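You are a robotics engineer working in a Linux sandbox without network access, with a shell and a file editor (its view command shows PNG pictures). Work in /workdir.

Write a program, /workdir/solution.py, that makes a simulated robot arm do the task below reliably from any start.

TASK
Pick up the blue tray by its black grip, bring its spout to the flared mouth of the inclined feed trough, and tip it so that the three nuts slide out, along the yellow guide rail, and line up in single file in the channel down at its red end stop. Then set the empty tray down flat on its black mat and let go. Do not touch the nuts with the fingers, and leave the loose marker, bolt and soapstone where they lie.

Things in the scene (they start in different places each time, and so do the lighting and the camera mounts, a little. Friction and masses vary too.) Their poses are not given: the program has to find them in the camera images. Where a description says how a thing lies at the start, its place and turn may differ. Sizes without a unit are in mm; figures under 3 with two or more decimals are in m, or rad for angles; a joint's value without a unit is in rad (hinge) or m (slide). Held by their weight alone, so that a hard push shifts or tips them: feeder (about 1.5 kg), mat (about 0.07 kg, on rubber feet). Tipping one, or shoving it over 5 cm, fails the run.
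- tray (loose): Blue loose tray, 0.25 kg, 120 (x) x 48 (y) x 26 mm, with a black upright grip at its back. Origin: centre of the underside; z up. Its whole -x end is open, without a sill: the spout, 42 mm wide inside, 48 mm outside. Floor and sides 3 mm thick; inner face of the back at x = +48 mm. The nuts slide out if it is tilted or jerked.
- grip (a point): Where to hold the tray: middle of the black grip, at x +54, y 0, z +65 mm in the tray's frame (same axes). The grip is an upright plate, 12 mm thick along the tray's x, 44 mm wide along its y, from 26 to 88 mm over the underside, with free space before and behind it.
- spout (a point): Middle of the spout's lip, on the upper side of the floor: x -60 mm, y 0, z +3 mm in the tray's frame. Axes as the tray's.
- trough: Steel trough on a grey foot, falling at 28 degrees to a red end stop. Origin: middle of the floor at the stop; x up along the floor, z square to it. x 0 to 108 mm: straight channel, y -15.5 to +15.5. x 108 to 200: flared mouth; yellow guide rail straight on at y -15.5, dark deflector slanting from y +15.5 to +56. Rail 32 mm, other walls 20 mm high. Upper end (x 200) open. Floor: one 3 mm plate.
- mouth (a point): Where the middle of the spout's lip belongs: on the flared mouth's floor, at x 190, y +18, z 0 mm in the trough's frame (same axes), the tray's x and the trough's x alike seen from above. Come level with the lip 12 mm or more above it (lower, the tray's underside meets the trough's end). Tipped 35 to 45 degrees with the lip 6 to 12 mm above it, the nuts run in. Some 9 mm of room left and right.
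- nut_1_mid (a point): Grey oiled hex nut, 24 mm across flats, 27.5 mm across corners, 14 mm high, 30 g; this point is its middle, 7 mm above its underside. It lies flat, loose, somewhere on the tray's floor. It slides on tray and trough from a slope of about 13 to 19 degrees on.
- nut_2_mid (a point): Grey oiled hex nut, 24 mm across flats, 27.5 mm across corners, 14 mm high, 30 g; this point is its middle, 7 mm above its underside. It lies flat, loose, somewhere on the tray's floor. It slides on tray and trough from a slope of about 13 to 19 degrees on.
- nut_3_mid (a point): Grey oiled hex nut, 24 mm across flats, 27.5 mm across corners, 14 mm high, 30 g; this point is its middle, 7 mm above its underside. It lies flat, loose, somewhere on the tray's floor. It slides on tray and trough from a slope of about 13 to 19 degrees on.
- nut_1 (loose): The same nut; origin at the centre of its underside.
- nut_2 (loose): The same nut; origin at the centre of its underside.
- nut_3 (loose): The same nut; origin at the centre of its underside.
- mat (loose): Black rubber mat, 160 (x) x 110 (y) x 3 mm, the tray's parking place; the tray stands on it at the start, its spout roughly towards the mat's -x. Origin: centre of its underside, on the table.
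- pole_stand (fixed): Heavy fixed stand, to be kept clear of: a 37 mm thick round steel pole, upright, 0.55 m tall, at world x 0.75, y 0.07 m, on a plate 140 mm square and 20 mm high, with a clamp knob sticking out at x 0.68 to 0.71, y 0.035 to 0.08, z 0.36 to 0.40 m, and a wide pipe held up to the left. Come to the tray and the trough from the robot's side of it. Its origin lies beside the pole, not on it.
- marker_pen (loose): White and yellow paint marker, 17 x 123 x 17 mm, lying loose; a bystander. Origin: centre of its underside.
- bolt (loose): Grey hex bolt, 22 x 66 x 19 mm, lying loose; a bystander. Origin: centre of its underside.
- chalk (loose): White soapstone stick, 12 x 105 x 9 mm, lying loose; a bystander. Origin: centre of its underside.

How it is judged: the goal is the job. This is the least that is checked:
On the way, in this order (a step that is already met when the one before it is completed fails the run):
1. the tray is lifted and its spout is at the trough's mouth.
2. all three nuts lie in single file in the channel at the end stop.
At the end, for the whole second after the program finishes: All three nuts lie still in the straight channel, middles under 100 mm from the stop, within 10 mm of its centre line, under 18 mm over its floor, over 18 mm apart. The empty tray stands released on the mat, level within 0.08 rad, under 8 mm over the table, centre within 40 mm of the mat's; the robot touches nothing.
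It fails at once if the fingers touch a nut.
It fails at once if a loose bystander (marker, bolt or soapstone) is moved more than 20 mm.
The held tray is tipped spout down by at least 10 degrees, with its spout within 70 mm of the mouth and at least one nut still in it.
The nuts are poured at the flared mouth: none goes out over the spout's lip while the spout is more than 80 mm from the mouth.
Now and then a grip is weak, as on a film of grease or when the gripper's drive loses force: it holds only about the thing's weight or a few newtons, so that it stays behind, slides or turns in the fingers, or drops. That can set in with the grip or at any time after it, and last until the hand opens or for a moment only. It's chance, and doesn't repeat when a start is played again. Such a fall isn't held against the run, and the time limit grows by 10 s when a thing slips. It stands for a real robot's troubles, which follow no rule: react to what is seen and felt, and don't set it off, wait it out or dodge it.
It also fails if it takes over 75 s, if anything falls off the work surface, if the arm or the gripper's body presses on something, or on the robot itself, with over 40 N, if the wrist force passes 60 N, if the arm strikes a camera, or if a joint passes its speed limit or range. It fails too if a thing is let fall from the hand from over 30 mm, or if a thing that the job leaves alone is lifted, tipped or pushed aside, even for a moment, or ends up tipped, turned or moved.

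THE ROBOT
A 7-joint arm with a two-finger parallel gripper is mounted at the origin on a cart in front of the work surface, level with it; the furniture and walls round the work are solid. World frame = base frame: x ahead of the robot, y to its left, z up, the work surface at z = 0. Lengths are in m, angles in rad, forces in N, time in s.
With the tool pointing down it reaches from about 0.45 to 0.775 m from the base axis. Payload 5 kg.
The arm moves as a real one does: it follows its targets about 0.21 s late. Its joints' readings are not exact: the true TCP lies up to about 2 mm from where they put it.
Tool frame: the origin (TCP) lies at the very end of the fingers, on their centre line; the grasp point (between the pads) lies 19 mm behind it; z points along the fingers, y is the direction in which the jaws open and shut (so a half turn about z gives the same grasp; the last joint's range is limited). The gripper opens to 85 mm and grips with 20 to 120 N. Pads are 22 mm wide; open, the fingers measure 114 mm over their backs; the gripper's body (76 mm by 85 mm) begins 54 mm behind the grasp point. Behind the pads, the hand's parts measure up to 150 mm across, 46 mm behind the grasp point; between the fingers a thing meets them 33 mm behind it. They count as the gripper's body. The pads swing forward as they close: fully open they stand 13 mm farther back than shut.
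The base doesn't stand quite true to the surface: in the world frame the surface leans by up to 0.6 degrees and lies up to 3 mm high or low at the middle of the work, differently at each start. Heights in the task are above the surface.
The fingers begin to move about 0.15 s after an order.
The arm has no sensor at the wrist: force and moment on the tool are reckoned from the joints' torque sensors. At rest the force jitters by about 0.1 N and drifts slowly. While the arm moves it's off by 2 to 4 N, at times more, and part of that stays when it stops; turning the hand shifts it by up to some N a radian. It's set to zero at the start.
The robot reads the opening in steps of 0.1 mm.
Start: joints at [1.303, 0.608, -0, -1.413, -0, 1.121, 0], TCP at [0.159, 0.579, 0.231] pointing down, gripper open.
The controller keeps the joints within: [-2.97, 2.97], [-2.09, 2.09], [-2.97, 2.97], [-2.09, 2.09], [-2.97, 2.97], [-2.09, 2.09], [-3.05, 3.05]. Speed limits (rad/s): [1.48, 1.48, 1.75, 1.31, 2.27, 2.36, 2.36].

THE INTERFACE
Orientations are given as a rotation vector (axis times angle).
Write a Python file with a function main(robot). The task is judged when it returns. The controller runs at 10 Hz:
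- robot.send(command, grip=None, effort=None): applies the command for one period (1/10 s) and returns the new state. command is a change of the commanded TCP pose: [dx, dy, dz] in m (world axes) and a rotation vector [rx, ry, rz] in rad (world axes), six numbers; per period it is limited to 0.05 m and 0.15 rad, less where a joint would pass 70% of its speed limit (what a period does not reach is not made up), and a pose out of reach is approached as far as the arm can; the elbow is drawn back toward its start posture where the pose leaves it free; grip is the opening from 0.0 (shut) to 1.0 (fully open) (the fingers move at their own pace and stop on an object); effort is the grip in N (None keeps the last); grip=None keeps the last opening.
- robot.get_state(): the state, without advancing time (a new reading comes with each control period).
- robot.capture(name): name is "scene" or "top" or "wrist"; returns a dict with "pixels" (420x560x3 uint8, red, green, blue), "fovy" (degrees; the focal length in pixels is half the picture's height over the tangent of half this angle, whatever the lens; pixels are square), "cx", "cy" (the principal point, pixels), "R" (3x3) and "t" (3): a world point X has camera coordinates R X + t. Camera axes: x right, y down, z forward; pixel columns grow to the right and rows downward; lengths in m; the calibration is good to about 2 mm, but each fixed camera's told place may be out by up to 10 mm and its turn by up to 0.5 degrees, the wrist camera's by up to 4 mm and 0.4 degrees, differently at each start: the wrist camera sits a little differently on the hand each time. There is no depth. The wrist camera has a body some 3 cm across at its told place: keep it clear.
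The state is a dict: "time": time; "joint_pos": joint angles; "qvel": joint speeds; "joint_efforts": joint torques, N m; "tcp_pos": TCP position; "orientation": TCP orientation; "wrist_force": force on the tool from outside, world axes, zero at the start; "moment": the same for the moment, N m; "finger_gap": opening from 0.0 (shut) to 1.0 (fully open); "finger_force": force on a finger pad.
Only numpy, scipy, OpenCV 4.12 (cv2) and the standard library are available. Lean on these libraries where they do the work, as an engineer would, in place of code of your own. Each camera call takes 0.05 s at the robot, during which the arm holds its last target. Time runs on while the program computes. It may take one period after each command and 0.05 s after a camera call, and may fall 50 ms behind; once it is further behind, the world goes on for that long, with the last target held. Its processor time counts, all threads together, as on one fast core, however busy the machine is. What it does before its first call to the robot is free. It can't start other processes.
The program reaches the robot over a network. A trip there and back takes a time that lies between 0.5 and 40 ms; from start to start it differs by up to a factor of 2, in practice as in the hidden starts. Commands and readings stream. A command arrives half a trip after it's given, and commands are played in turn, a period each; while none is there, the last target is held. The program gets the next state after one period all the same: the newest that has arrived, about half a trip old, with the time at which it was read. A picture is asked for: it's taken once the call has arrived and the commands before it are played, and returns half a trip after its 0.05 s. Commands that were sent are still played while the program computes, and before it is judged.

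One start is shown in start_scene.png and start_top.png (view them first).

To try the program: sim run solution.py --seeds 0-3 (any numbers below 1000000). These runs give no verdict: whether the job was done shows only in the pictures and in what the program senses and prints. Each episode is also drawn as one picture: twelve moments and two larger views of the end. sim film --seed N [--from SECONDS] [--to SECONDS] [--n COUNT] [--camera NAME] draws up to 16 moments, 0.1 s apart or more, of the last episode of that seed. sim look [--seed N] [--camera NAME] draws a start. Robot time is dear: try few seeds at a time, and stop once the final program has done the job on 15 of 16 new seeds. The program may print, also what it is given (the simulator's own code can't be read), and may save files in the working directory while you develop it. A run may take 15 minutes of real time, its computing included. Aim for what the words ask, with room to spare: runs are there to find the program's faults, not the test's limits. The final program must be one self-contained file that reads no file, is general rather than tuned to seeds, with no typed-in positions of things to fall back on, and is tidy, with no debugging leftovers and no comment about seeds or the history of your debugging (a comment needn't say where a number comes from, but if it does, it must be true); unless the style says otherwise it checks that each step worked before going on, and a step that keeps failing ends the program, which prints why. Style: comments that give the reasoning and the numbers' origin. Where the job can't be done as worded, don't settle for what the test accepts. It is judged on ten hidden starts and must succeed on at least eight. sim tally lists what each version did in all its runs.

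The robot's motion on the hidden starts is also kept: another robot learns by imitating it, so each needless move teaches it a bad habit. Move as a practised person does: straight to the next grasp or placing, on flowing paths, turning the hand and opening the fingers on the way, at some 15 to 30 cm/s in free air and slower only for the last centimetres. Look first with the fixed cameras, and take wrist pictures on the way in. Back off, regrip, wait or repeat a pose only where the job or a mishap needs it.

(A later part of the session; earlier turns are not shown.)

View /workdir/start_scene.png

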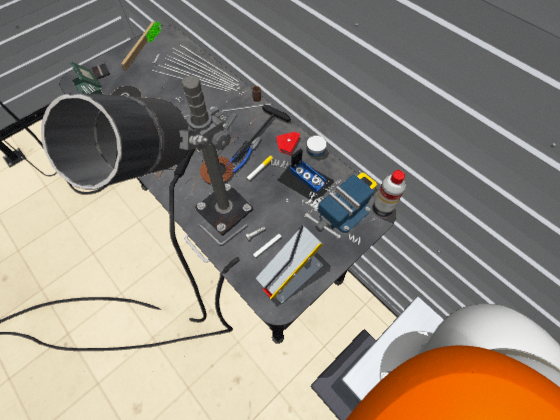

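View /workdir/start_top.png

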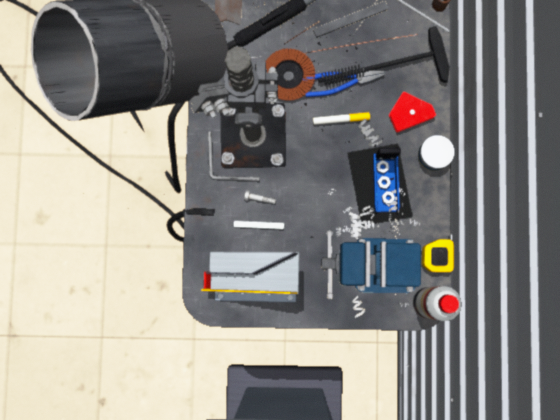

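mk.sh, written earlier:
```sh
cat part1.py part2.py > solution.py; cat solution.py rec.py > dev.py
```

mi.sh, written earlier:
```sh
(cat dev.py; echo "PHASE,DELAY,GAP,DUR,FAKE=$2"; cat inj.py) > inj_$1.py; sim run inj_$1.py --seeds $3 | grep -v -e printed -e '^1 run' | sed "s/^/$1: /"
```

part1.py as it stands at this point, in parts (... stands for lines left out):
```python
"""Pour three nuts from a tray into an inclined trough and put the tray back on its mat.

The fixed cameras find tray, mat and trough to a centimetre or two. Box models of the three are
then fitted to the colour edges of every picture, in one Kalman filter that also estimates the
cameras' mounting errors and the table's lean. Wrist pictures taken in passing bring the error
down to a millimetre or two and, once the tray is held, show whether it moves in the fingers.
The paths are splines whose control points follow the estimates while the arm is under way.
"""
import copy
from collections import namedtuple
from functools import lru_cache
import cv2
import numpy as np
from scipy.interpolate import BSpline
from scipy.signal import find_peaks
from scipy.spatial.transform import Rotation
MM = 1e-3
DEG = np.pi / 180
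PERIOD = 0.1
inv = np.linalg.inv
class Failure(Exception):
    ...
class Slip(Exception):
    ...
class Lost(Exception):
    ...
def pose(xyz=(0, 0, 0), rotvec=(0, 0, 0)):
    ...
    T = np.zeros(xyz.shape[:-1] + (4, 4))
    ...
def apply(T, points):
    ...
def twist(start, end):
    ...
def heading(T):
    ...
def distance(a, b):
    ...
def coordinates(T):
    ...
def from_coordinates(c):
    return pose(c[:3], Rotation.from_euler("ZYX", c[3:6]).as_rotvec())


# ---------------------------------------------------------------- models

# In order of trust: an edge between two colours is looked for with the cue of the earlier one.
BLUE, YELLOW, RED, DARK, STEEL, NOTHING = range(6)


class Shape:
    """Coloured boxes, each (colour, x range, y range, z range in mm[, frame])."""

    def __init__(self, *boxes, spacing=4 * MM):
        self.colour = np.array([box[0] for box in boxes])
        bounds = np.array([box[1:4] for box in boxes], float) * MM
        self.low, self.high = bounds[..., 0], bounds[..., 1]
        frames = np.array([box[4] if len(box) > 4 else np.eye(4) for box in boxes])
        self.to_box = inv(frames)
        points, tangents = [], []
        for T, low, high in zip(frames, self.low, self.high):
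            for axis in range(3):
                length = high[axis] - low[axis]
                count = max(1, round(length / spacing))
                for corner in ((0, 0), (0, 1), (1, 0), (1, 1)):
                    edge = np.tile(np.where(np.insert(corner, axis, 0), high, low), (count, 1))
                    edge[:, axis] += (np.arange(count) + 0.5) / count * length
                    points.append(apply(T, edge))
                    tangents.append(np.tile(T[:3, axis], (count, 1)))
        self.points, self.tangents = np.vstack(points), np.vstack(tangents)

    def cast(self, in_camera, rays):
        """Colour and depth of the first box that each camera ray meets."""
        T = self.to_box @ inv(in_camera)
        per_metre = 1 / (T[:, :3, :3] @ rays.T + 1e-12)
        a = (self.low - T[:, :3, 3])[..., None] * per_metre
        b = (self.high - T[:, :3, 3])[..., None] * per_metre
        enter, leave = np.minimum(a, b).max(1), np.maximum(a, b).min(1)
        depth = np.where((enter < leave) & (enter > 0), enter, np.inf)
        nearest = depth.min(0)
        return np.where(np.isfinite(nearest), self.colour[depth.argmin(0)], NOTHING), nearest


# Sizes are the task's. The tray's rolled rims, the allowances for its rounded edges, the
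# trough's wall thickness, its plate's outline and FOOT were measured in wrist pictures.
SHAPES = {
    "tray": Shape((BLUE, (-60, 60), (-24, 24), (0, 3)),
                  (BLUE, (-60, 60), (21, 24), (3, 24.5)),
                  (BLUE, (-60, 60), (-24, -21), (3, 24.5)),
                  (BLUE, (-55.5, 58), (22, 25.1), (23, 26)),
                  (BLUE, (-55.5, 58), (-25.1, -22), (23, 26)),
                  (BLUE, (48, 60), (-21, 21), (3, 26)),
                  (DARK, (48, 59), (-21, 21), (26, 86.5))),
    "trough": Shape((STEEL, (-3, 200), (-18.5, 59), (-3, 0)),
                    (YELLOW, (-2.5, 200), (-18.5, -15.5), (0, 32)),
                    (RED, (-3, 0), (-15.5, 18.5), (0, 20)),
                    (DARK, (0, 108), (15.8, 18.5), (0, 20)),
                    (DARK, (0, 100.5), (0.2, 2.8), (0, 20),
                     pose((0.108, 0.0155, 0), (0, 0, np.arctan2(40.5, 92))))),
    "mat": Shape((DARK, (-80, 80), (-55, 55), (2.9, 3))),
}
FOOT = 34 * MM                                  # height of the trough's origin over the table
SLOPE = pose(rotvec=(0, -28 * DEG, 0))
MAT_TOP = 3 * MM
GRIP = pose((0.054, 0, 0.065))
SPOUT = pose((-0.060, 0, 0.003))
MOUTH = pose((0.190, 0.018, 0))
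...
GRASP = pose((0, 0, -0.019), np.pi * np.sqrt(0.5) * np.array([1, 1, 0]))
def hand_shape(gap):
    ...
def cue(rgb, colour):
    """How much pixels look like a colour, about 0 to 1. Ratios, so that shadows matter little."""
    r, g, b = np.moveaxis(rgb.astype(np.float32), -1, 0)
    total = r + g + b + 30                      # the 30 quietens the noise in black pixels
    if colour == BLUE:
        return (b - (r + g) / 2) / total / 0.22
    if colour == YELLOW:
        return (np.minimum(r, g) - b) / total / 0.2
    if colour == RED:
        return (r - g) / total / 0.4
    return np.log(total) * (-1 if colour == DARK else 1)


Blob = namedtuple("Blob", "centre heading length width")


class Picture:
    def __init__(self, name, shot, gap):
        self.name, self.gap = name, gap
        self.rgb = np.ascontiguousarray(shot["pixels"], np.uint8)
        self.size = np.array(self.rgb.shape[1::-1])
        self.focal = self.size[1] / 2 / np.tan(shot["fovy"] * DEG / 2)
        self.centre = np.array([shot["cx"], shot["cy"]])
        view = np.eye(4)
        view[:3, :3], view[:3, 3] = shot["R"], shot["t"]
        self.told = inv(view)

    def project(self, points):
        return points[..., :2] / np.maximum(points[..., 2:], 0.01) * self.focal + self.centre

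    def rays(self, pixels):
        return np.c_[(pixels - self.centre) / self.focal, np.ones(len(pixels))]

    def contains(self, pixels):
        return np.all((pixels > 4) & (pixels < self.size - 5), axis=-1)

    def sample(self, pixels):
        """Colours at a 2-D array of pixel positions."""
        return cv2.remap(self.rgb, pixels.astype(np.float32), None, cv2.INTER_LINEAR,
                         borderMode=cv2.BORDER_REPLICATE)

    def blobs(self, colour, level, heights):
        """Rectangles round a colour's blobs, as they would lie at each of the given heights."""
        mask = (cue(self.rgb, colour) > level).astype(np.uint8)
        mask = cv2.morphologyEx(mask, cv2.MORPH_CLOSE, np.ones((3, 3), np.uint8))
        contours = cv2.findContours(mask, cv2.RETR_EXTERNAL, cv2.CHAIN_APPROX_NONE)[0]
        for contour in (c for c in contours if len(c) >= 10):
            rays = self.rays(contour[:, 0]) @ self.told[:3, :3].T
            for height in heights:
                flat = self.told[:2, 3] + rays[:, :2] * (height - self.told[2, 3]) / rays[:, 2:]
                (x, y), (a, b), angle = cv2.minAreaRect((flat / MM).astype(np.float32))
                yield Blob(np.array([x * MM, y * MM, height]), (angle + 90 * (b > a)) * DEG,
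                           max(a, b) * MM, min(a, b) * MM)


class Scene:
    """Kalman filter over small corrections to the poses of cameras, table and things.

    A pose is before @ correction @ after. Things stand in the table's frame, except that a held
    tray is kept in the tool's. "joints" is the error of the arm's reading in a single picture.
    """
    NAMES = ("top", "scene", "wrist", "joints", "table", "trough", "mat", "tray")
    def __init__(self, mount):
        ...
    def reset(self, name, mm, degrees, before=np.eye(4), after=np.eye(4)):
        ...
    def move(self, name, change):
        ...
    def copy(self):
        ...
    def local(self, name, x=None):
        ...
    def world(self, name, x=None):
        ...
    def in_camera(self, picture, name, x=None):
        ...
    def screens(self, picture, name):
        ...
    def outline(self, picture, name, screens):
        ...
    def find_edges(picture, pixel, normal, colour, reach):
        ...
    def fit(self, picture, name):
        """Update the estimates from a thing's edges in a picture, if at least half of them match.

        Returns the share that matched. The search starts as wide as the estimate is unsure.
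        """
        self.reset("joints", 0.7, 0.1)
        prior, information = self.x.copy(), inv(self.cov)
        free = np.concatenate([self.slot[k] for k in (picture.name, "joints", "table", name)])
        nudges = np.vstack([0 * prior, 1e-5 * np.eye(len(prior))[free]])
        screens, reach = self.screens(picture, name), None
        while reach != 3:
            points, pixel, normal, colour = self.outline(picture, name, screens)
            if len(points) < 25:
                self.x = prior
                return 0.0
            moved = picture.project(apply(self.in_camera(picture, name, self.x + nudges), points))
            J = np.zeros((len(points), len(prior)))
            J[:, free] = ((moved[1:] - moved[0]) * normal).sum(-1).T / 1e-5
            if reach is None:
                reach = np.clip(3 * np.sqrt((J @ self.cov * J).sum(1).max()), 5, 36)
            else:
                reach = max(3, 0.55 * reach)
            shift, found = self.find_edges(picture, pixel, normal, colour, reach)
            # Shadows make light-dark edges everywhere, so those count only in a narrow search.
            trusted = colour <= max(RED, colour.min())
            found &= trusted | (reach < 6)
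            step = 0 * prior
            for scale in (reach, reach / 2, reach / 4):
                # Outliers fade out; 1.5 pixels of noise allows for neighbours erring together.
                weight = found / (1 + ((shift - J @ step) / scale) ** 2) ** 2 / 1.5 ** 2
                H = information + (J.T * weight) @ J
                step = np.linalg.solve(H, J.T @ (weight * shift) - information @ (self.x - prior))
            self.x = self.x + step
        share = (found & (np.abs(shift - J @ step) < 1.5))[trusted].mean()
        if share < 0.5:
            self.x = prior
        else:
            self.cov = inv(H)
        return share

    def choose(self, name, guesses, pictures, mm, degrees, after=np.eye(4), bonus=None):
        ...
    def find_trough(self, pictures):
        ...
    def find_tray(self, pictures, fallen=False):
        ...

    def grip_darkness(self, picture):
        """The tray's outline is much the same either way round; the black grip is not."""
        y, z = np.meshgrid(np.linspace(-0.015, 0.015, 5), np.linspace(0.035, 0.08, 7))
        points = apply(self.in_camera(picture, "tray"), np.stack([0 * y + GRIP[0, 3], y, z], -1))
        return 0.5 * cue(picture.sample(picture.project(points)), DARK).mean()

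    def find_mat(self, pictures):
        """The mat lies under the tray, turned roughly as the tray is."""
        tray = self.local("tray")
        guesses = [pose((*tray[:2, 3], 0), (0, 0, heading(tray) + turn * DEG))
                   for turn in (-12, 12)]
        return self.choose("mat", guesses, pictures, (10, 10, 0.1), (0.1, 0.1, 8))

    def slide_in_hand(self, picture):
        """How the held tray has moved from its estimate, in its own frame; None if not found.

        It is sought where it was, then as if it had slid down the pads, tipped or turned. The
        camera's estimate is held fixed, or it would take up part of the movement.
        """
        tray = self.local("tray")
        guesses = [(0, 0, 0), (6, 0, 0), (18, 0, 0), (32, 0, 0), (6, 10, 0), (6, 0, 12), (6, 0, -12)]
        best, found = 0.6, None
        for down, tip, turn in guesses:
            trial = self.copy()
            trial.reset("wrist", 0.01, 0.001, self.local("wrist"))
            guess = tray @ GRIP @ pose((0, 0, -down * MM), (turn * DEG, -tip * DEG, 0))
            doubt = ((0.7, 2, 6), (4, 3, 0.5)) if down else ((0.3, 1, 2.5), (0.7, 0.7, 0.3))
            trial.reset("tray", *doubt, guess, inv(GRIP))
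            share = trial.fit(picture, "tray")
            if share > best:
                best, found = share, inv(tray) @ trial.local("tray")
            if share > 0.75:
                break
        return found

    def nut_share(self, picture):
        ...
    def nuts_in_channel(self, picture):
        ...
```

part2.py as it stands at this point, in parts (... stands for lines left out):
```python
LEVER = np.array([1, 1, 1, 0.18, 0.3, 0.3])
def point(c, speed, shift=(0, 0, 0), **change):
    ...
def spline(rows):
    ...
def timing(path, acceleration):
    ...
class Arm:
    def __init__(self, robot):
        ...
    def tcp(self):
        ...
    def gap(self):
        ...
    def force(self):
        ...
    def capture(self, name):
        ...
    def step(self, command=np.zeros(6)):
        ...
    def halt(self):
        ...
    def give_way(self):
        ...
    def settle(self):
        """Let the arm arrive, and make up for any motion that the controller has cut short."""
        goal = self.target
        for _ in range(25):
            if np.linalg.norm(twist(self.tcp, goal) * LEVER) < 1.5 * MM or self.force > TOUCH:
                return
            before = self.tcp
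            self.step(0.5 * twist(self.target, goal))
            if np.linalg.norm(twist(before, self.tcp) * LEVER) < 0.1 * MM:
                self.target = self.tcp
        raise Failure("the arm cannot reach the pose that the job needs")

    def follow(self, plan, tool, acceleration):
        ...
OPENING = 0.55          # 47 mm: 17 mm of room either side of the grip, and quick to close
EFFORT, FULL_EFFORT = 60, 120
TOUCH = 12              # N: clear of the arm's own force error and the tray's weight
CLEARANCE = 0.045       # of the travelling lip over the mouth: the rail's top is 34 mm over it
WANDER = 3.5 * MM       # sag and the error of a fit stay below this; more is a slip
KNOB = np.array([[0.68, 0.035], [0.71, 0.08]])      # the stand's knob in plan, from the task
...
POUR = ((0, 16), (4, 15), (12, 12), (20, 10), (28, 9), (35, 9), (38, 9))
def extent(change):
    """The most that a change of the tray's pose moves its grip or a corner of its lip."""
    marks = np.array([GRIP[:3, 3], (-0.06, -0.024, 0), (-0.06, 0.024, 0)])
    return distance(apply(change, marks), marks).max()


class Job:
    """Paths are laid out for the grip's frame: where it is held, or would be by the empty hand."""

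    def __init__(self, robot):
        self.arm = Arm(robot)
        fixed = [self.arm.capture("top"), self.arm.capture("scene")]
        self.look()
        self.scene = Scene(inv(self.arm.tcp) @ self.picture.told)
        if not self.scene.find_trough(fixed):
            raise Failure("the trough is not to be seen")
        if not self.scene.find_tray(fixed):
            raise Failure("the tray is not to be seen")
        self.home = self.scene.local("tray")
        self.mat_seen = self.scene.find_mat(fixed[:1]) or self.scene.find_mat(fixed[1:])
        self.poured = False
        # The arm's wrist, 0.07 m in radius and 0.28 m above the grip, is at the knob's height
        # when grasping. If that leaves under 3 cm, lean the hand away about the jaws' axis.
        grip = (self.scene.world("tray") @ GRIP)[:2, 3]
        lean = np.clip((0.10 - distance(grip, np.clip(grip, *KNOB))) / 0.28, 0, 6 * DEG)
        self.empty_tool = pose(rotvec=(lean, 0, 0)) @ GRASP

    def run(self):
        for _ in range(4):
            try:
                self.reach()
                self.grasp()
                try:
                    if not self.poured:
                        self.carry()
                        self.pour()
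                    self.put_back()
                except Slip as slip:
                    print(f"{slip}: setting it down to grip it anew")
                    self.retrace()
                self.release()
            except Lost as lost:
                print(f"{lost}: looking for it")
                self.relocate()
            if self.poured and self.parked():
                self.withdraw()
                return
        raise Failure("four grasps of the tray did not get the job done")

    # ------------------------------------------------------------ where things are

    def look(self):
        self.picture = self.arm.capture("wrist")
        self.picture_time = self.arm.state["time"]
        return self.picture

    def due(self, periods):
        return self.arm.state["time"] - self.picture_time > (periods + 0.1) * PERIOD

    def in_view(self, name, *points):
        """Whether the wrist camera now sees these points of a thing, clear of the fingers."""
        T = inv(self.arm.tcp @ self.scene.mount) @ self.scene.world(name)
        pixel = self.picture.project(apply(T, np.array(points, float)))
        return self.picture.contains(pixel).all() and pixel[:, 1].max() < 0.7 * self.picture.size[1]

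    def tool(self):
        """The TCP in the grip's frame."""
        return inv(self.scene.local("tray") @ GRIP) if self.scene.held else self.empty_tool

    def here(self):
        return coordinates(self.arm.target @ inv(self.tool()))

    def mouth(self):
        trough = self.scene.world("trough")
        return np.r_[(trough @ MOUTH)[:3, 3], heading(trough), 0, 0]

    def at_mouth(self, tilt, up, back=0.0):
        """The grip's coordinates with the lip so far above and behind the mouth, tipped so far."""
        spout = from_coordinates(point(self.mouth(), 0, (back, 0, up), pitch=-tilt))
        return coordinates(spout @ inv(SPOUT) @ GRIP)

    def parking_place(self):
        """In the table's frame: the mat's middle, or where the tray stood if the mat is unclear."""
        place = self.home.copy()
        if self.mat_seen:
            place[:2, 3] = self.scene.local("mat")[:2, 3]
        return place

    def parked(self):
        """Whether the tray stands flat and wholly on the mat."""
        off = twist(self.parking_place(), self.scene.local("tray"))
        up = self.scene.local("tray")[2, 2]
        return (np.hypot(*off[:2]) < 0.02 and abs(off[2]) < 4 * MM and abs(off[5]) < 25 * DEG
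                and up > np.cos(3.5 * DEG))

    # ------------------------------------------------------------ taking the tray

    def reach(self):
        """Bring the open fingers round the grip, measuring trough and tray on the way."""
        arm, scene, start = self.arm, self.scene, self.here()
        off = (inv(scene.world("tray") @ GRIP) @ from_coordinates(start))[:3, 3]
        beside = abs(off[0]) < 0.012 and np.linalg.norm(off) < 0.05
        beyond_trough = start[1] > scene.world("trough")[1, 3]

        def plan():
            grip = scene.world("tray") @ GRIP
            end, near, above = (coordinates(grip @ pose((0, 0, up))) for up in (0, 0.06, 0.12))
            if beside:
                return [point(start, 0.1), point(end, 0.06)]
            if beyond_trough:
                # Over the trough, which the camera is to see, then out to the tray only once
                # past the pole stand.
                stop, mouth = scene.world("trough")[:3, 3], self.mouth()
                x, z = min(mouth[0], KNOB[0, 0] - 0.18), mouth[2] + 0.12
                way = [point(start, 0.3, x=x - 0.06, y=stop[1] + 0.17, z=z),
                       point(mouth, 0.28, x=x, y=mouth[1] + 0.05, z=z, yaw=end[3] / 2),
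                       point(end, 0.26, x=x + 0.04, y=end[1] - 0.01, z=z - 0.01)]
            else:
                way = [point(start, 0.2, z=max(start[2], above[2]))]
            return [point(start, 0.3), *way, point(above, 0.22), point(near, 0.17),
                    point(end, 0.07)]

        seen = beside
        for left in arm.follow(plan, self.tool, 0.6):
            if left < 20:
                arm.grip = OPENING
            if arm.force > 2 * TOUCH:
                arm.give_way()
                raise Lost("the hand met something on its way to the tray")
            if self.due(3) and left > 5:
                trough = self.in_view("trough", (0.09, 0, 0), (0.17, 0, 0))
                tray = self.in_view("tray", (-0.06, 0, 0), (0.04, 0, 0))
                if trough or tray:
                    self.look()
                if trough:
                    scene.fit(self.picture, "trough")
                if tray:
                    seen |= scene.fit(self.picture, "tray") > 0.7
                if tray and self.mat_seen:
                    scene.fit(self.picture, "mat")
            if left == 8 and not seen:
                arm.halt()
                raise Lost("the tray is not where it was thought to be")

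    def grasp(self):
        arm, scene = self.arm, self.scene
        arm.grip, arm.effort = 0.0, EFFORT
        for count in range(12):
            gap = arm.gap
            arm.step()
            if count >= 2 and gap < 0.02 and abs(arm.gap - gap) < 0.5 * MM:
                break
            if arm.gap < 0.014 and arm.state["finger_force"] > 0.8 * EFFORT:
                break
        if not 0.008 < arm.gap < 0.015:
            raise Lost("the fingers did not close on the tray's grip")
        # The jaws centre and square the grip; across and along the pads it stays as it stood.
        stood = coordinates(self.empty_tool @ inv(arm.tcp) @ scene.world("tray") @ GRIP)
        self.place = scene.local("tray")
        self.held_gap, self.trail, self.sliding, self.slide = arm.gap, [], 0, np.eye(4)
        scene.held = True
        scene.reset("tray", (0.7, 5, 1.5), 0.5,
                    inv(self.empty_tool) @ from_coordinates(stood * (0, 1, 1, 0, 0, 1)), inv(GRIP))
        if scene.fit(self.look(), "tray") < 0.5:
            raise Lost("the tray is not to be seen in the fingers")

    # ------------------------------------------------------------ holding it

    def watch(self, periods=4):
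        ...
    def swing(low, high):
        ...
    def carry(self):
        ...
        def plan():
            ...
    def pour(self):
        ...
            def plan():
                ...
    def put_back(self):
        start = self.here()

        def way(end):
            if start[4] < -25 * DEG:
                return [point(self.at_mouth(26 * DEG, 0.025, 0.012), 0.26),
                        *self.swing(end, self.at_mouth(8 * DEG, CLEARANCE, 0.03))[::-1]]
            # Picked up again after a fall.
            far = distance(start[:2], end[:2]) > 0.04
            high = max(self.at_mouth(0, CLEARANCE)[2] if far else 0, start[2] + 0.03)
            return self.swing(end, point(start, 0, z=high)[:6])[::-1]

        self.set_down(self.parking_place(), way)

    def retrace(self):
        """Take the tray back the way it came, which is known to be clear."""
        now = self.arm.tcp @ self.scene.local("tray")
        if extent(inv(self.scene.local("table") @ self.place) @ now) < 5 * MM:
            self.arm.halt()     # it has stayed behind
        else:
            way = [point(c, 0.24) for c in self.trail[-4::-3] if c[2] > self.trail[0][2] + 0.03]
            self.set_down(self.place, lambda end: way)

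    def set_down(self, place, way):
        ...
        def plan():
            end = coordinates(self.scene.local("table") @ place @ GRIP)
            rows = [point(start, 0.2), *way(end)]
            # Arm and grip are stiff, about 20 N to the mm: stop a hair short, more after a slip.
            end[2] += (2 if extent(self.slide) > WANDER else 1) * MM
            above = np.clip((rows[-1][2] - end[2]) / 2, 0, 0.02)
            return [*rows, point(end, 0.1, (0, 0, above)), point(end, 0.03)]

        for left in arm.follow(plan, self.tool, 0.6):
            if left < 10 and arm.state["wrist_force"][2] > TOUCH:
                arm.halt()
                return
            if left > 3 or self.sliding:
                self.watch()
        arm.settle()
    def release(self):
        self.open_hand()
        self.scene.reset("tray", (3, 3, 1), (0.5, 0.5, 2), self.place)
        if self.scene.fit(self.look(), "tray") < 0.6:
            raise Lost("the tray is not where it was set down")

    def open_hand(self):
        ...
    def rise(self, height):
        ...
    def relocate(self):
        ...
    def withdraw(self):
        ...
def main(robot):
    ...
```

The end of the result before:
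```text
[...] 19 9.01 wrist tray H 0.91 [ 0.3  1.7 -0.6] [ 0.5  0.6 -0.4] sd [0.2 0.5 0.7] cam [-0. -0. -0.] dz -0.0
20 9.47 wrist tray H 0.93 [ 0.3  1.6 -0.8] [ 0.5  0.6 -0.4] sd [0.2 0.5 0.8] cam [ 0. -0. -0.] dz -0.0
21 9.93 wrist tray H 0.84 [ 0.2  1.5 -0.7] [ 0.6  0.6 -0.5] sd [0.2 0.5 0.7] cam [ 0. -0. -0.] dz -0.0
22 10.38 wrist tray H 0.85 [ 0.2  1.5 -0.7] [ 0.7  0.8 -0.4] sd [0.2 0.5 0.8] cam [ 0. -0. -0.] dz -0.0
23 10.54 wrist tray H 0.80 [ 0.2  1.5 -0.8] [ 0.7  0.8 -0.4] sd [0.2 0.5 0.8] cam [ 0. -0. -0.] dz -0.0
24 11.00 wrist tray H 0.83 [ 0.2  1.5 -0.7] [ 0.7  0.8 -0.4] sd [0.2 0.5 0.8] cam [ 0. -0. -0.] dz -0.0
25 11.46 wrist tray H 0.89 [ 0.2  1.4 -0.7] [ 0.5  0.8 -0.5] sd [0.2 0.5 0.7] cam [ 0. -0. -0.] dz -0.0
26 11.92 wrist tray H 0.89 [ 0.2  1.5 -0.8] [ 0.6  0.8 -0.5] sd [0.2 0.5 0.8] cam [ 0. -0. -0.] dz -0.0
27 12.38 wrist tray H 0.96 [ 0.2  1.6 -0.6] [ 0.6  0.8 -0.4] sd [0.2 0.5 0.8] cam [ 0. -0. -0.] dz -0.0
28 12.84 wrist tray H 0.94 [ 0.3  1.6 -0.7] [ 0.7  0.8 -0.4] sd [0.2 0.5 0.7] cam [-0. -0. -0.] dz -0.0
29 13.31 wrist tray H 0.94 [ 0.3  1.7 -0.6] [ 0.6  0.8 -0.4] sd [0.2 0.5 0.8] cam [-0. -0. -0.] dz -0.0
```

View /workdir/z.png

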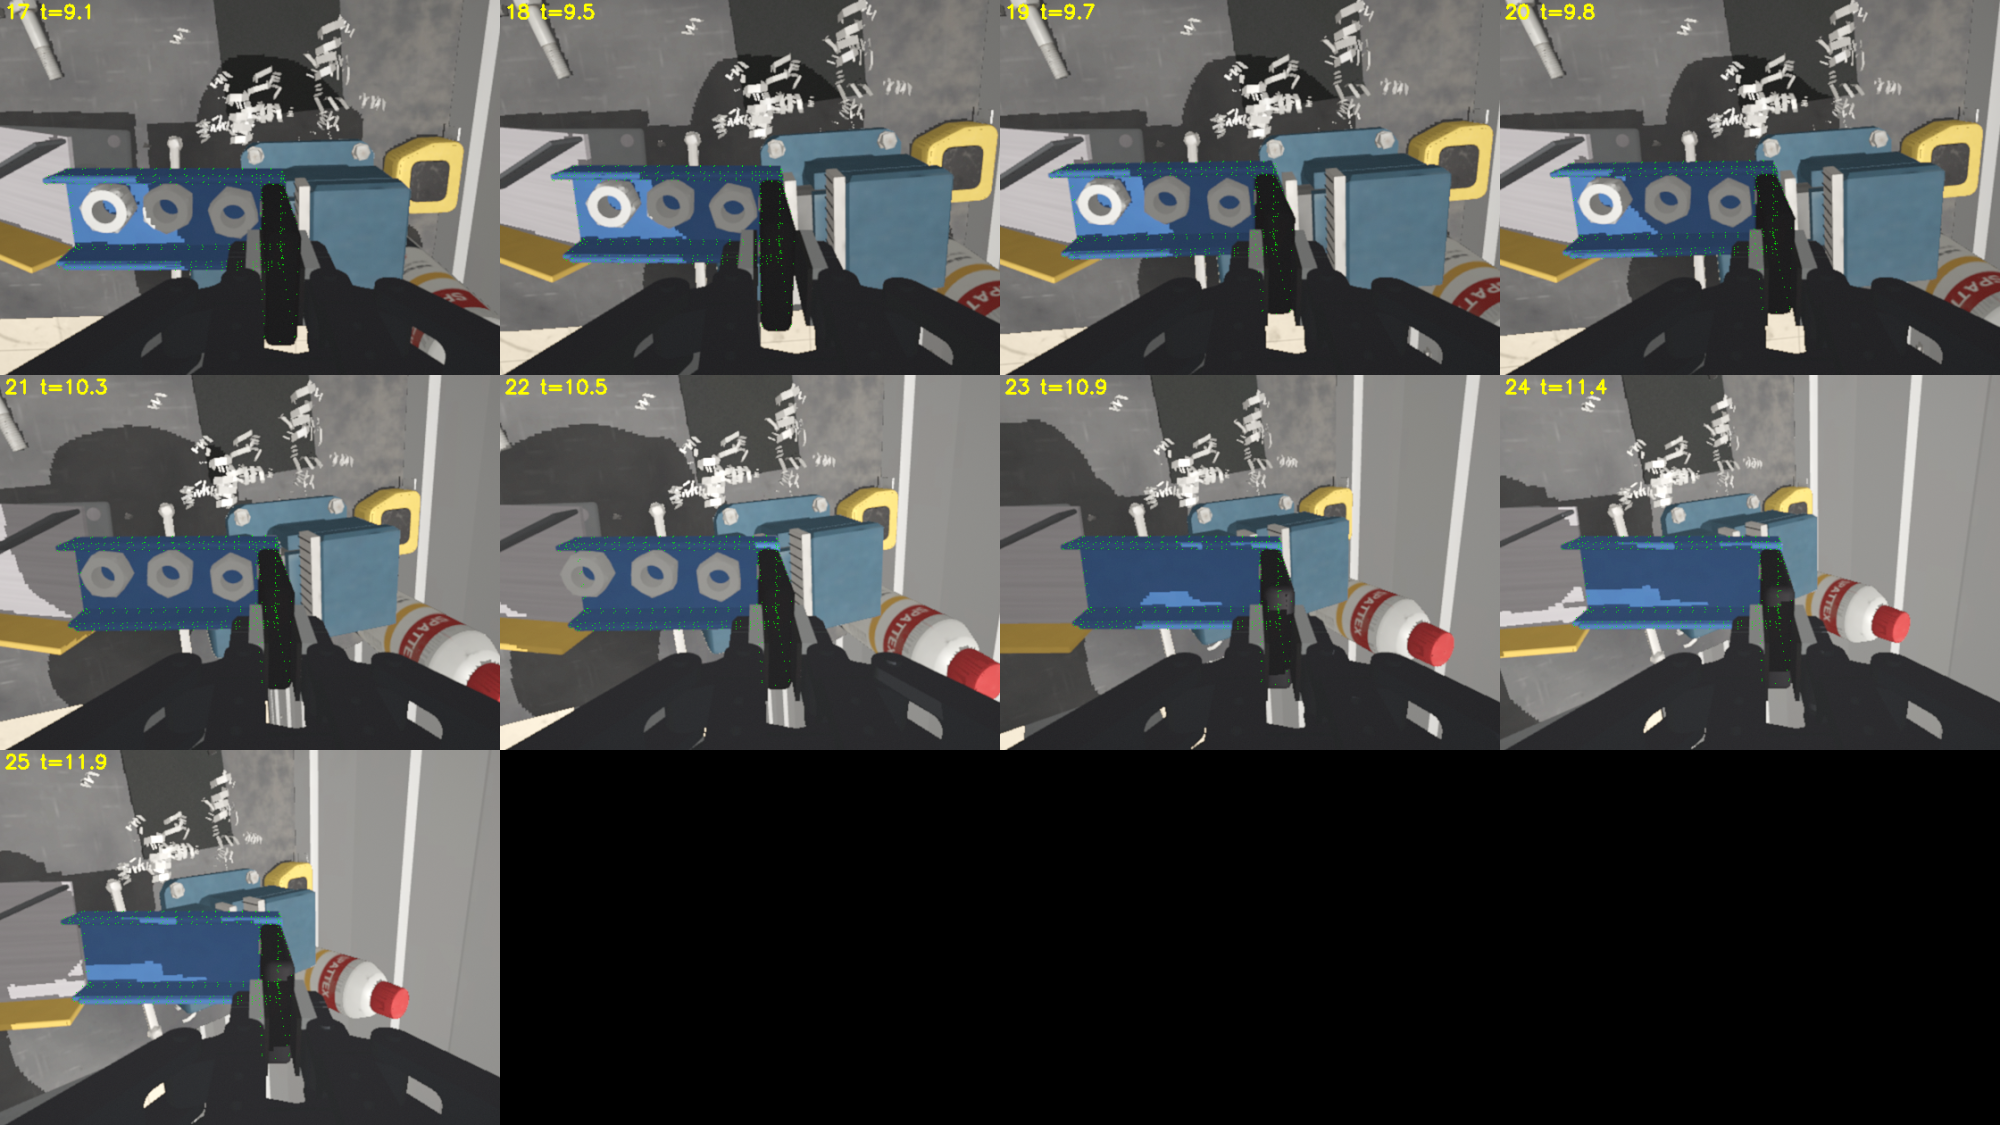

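```bash
cd /workdir; python3 - <<'E'
s=open('part1.py').read()
def rep(a,b):
    global s
    assert s.count(a)==1,a
    s=s.replace(a,b)
rep('''    "mat": Shape((DARK, (-80, 80), (-55, 55), (2.9, 3))),\n''','')
rep('"trough", "mat", "tray")','"trough", "tray")')
a=s.index("    def find_mat");b=s.index("    def slide_in_hand");s=s[:a]+s[b:]
rep("find tray, mat and trough to a centimetre or two. Box models of the three are\nthen fitted","find tray and trough to a centimetre or two. Box models of the two are\nthen fitted")
rep("trusted = colour <= max(RED, colour.min())","trusted = colour < DARK")
rep("if len(points) < 25:","if np.sum(colour < DARK) < 15:")
open('part1.py','w').write(s)
s=open('part2.py').read()
rep('''        self.home = self.scene.local("tray")
        self.mat_seen = self.scene.find_mat(fixed[:1]) or self.scene.find_mat(fixed[1:])
''','''        self.home = None        # the tray's place on its mat: where it is first picked up
''')
a=s.index("    def parking_place");b=s.index("    # ------------------------------------------------------------ taking")
s=s[:a]+'''    def stood(self):
        """Where the held tray was picked up, with the same errors as its pose in the hand."""
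        return self.grasp_tcp @ self.scene.local("tray") @ inv(self.slide)

    def parked(self, tray):
        """Whether a tray with this pose stands flat at its place on the mat."""
        off = twist(self.home, tray)
        return (np.hypot(*off[:2]) < 0.015 and abs(off[2]) < 4 * MM
                and np.hypot(*off[3:5]) < 3.5 * DEG and abs(off[5]) < 15 * DEG)

'''+s[b:]
rep("self.parked():",'self.parked(self.scene.world("tray")):')
rep('''                if tray and self.mat_seen:
                    scene.fit(self.picture, "mat")
''','')
rep('''        self.place = scene.local("tray")
''','''        self.grasp_tcp = arm.tcp
''')
rep('''            raise Lost("the tray is not to be seen in the fingers")
''','''            raise Lost("the tray is not to be seen in the fingers")
        if self.home is None:
            self.home = self.stood()
''')
rep("self.set_down(self.parking_place(), way)","self.set_down(self.stood() if self.parked(self.stood()) else self.home, way)")
a=s.index("        now = self.arm.tcp @");b=s.index("        for left in arm.follow(plan, self.tool, 0.6):\n            if left < 10")
s=s[:a]+'''        self.place = self.stood()
        if extent(inv(self.place) @ self.arm.tcp @ self.scene.local("tray")) < 5 * MM:
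            self.arm.halt()     # it has stayed behind
        else:
            way = [point(c, 0.24) for c in self.trail[-4::-3] if c[2] > self.trail[0][2] + 0.03]
            self.set_down(self.place, lambda end: way)

    def set_down(self, place, way):
        """Take the tray through the control points way(end) to a place."""
        arm, self.place = self.arm, place
        end = coordinates(place @ GRIP)
        rows = [point(self.here(), 0.2), *way(end)]
        above = np.clip((rows[-1][2] - end[2]) / 2, 0, 0.02)

        def plan():
            # Arm and grip are stiff, about 20 N to the mm: stop a hair short, more after a slip.
            short = (2 if extent(self.slide) > WANDER else 1) * MM
            return [*rows, point(end, 0.1, (0, 0, short + above)), point(end, 0.03, (0, 0, short))]

'''+s[b:]
rep('''        self.scene.reset("tray", (3, 3, 1), (0.5, 0.5, 2), self.place)''','''        self.scene.reset("tray", (3, 3, 1), (0.5, 0.5, 2),
                         inv(self.scene.local("table")) @ self.place)''')
rep('''            if np.linalg.norm(twist(self.tcp, goal) * LEVER) < 1.5 * MM or self.force > TOUCH:
                return
''','''            if self.force > TOUCH:
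                self.halt()
                return
            if np.linalg.norm(twist(self.tcp, goal) * LEVER) < 1.5 * MM:
                return
''')
open('part2.py','w').write(s)
E
sh mk.sh; sed -i 's/j.home=S.local(.tray.);j.mat_seen=False/j.home=None/' kin.py; OMP_NUM_THREADS=1 python3 kin.py | head -11
(sh mi.sh G "'carry',11,0.,1,8." 27 > oG &  sh mi.sh H "'carry',0,.5,7,True" 28 > oE & sh mi.sh I "'put_back',27,.3,1,False" 29 > oA & sh mi.sh J "'pour',0,.4,4,False" 5 > oF; wait); cat oG oE oA oF
```

```text
vise [14. 15. 16. 65.] [425. 105. -80. 620. -85. -10.]
foot [21. 30. 31. 34.] [520. 105. -89. 665. -85.  50.]
tr_carry [13. 22. 33. 73.] [520. 105. -96. 665. -85.  50.]
tr_pour [5. 5. 5. 5.] [469. 157. -78. 661. -91. -25.]
tr_back [10. 10. 10. 10.] [ 474.  205.  -77.  627. -195.   -2.]
tips_tr [50. 61. 65. 69.] [520. 105. -96. 665. -85. -35.]
tips_vise [63. 69. 77. 91.] [ 425.  105.  -96.  620. -156.  -35.]
plate [ 23.  31.  92. 170.] [442. 205. -96. 665. -85.  50.]
knob_ax [ 79.  80. 151. 246.] [442. 205. -96. 665. -85.  50.]
knob_cam [ 29.  41.  92. 191.] [513. 205. -77. 665. -85.  50.]
acc [14. 21. 30. 46.] [ 520.  155.  -77.  620. -111.  -35.]
G: seed 27: ran (21.68 s, 0.05 s of it while the program computed)
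G:   peaks (forces smoothed over 0.04 s; joint_speed as a share of its limit): {'wrist_N': 6.97, 'joint_speed': 0.56}
G:     the tray is slipping: setting it down to grip it anew
G:     Done: three nuts in the channel, the tray on its mat.
G:     slid []
G:     log 27 reach@0.0 grasp@5.2 carry@5.7 carry!@7.2=Slip('the tray is slipping') retrace@7.2 release@9.1 reach@9.4 grasp@9.7 carry@10.2 pour@13.3 put_back@15.2 release@19.1 withdraw@19.4 nuts_in_channel@20.2=3
G: seed 27 drawn, picture: /workdir/pics/film_41_27.png
H: seed 28: ran (19.08 s, 0.05 s of it while the program computed)
H:   peaks (forces smoothed over 0.04 s; joint_speed as a share of its limit): {'wrist_N': 8.91, 'joint_speed': 0.55}
H:     the tray is slipping: setting it down to grip it anew
H:     Done: three nuts in the channel, the tray on its mat.
H:     slid [(5.9, 1, 4.5, True), (6.1, 2, 13.0, True)]
H:     log 26 reach@0.0 grasp@5.0 carry@5.5 carry!@6.1=Slip('the tray is slipping') retrace@6.1 release@6.2 reach@6.3 grasp@6.8 carry@7.3 pour@10.6 put_back@12.6 release@16.6 withdraw@16.9 nuts_in_channel@17.6=3
H: seed 28 drawn, picture: /workdir/pics/film_43_28.png
I: seed 29: stopped at 13.67 s: the force at the wrist passed 60 N (13.67 s, 0.05 s of it while the program computed)
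I:   peaks (forces smoothed over 0.04 s; joint_speed as a share of its limit): {'wrist_N': 64.09, 'joint_speed': 0.51}
I: seed 29 drawn, picture: /workdir/pics/film_40_29.png
J: seed 5: ran (13.34 s, 0.27 s of it while the program computed)
J:   peaks (forces smoothed over 0.04 s; joint_speed as a share of its limit): {'wrist_N': 9.77, 'joint_speed': 0.57}
J:     the tray is neither seen nor felt in the fingers: looking for it
J:     Stopped: the tray has fallen over.
J:     slid [(10.2, 1, 8.4, True)]
J:     log 25 reach@0.0 grasp@5.2 carry@5.7 pour@10.0 pour!@10.6=Lost('the tray is neither seen nor felt in the fingers') relocate@10.6 relocate!@11.8=Failure('the tray has fallen over')
J: seed 5 drawn, picture: /workdir/pics/film_42_5.png
```

```bash
cd /workdir; sim film --seed 29 --from 12.9 --to 13.7 --n 8 --camera wrist; python3 show.py 25 fp 9.9 13 | cut -c1-100
```

View /workdir/z.png

View /workdir/pics/part_0_29.png

```text
picture: /workdir/pics/part_1_29.png
20 10.22 wrist tray H 0.95 [ 0.2 -2.2 -8.8] [ 0.2  0.1 -0.4] sd [0.2 0.5 0.9] cam [ 0.  0. -0.] dz -
21 10.39 wrist tray H 0.04 [ 0.2 -2.2 -8.8] [ 0.2  0.1 -0.4] sd [0.3 1.  2.5] cam [0. 0. 0.] dz -1.2
21 10.39 wrist tray H 0.15 [  0.2  -2.2 -14.8] [ 0.2  0.1 -0.4] sd [0.7 2.  6. ] cam [0. 0. 0.] dz -
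21 10.39 wrist tray H 0.06 [  0.1  -2.3 -26.8] [ 0.2  0.1 -0.4] sd [0.7 2.  6. ] cam [0. 0. 0.] dz -
21 10.39 wrist tray H 0.16 [  0.1  -2.4 -40.8] [ 0.2  0.1 -0.4] sd [0.7 2.  6. ] cam [0. 0. 0.] dz -
21 10.39 wrist tray H 0.17 [  0.2  -2.2 -14.8] [ 0.3 -9.9 -0.4] sd [0.7 2.  6. ] cam [0. 0. 0.] dz -
21 10.39 wrist tray H 0.12 [  0.2  -2.2 -14.8] [ 0.2  0.1 11.6] sd [0.7 2.  6. ] cam [0. 0. 0.] dz -
21 10.39 wrist tray H 0.05 [  0.2  -2.2 -14.8] [  0.2   0.1 -12.4] sd [0.7 2.  6. ] cam [0. 0. 0.] d
22 10.92 wrist tray  0.55 [435.7  -6.6 122.7] [-260.8  -28.2   -4.7] sd [1.2 1.  1.9] cam [ 0.1  2.9
22 10.92 wrist tray  0.49 [439.8 -27.  136.3] [-77.7   0.1   0.4] sd [ 8.  8. 10.] cam [ 0.2  2.9 -2
22 10.92 wrist tray  0.56 [435.7  -6.6 122.7] [-260.8  -28.3   -4.6] sd [1.2 1.  1.9] cam [ 0.1  2.9
22 10.92 wrist tray  0.49 [439.9 -27.  136.3] [-77.7   0.1   0.4] sd [ 8.  8. 10.] cam [ 0.2  2.9 -2
22 10.92 wrist tray  0.54 [435.8  -6.8 123.1] [-260.9  -28.6   -4.6] sd [1.2 1.  2. ] cam [ 0.1  2.9
22 10.92 wrist tray  0.51 [436.4 -11.8 119.8] [-79.4  16.3   3.2] sd [1.3 1.  2.2] cam [ 0.2  2.9 -2
22 10.92 wrist tray  0.49 [432.7 -13.3 121.3] [-257.7   -0.1   -0.4] sd [ 8.  8. 10.] cam [ 0.2  2.9
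22 10.92 wrist tray  0.42 [434.4 -21.1 121.3] [-77.7   0.1   0.4] sd [ 8.  8. 10.] cam [ 0.2  2.9 -2
23 11.84 wrist tray  0.46 [438.3 -18.6 136.3] [-258.5   -0.1   -0.4] sd [ 8.  8. 10.] cam [ 0.2  2.9
23 11.84 wrist tray  0.62 [434.1  -6.7 104.4] [-83.1  40.1   5. ] sd [1.  1.  1.6] cam [ 0.1  3.  -2
23 11.84 wrist tray  0.44 [438.2 -18.7 136.3] [-259.    -0.1   -0.4] sd [ 8.  8. 10.] cam [ 0.2  2.9
23 11.84 wrist tray  0.58 [433.8  -6.5 103.3] [-82.4  33.5   3.8] sd [1.  1.  1.6] cam [ 0.1  2.9 -2
23 11.84 wrist tray  0.43 [438.3 -18.8 136.3] [-258.9   -0.1   -0.4] sd [ 8.  8. 10.] cam [ 0.2  2.9
23 11.84 wrist tray  0.56 [433.7  -6.6 103. ] [-81.9  29.    2.8] sd [1.  1.  1.8] cam [ 0.1  2.9 -2
23 11.84 wrist tray  0.44 [434.3 -14.1 121.3] [-258.5   -0.1   -0.4] sd [ 8.  8. 10.] cam [ 0.2  2.9
23 11.84 wrist tray  0.71 [433.9  -6.5 103.7] [-83.3  40.5   4.7] sd [1.  1.  1.6] cam [ 0.1  3.  -2
[]
```

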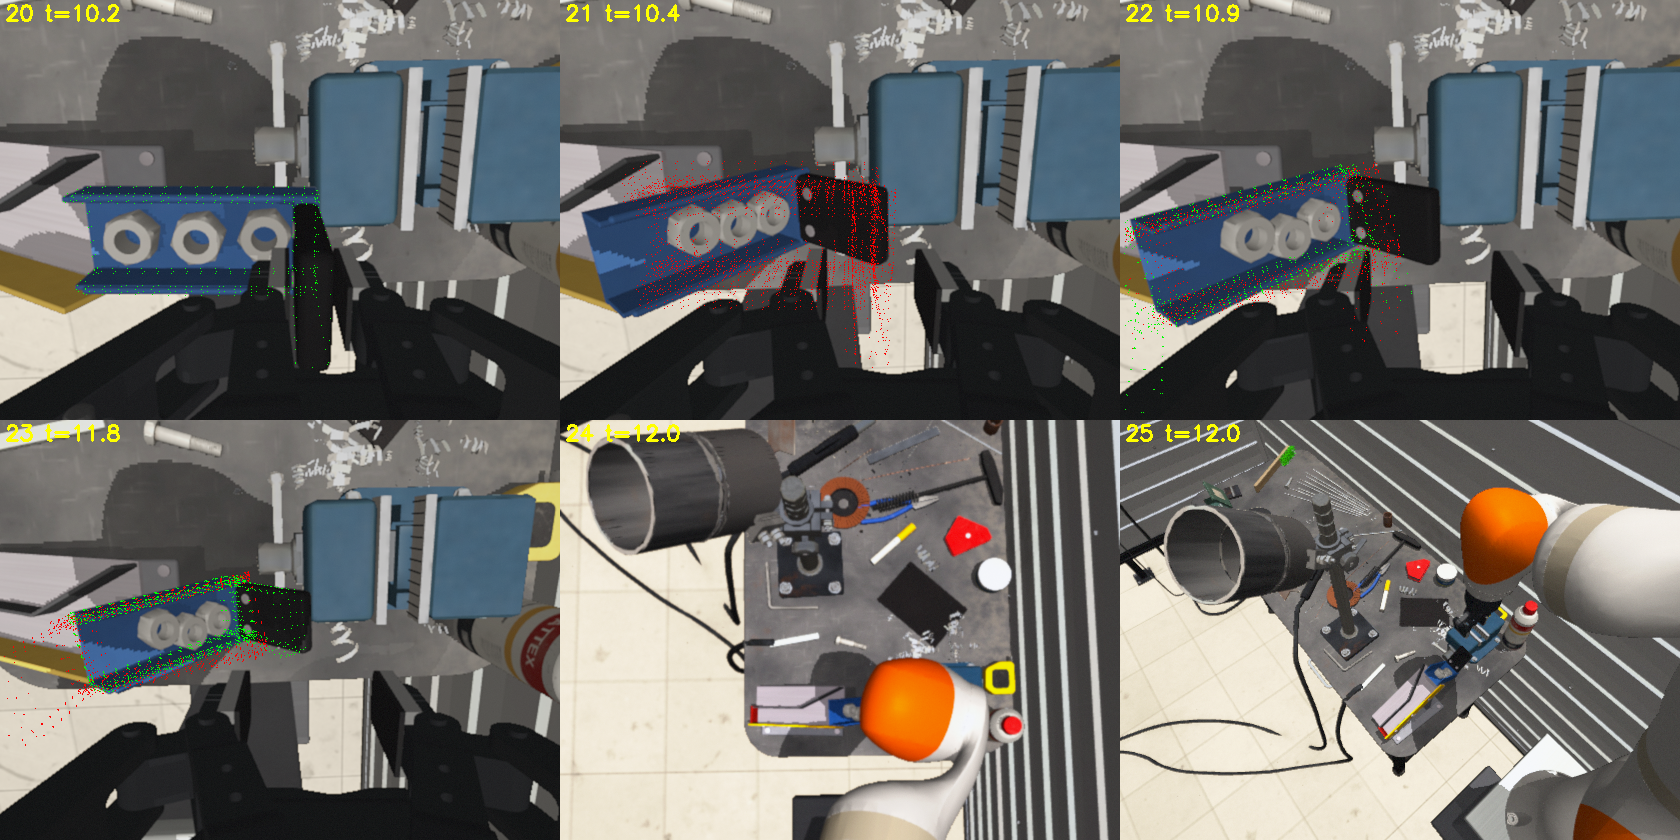

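```text
The path /workdir/pics/part_0_29.png does not exist. Please provide a valid path.
```

View /workdir/pics/part_1_29.png

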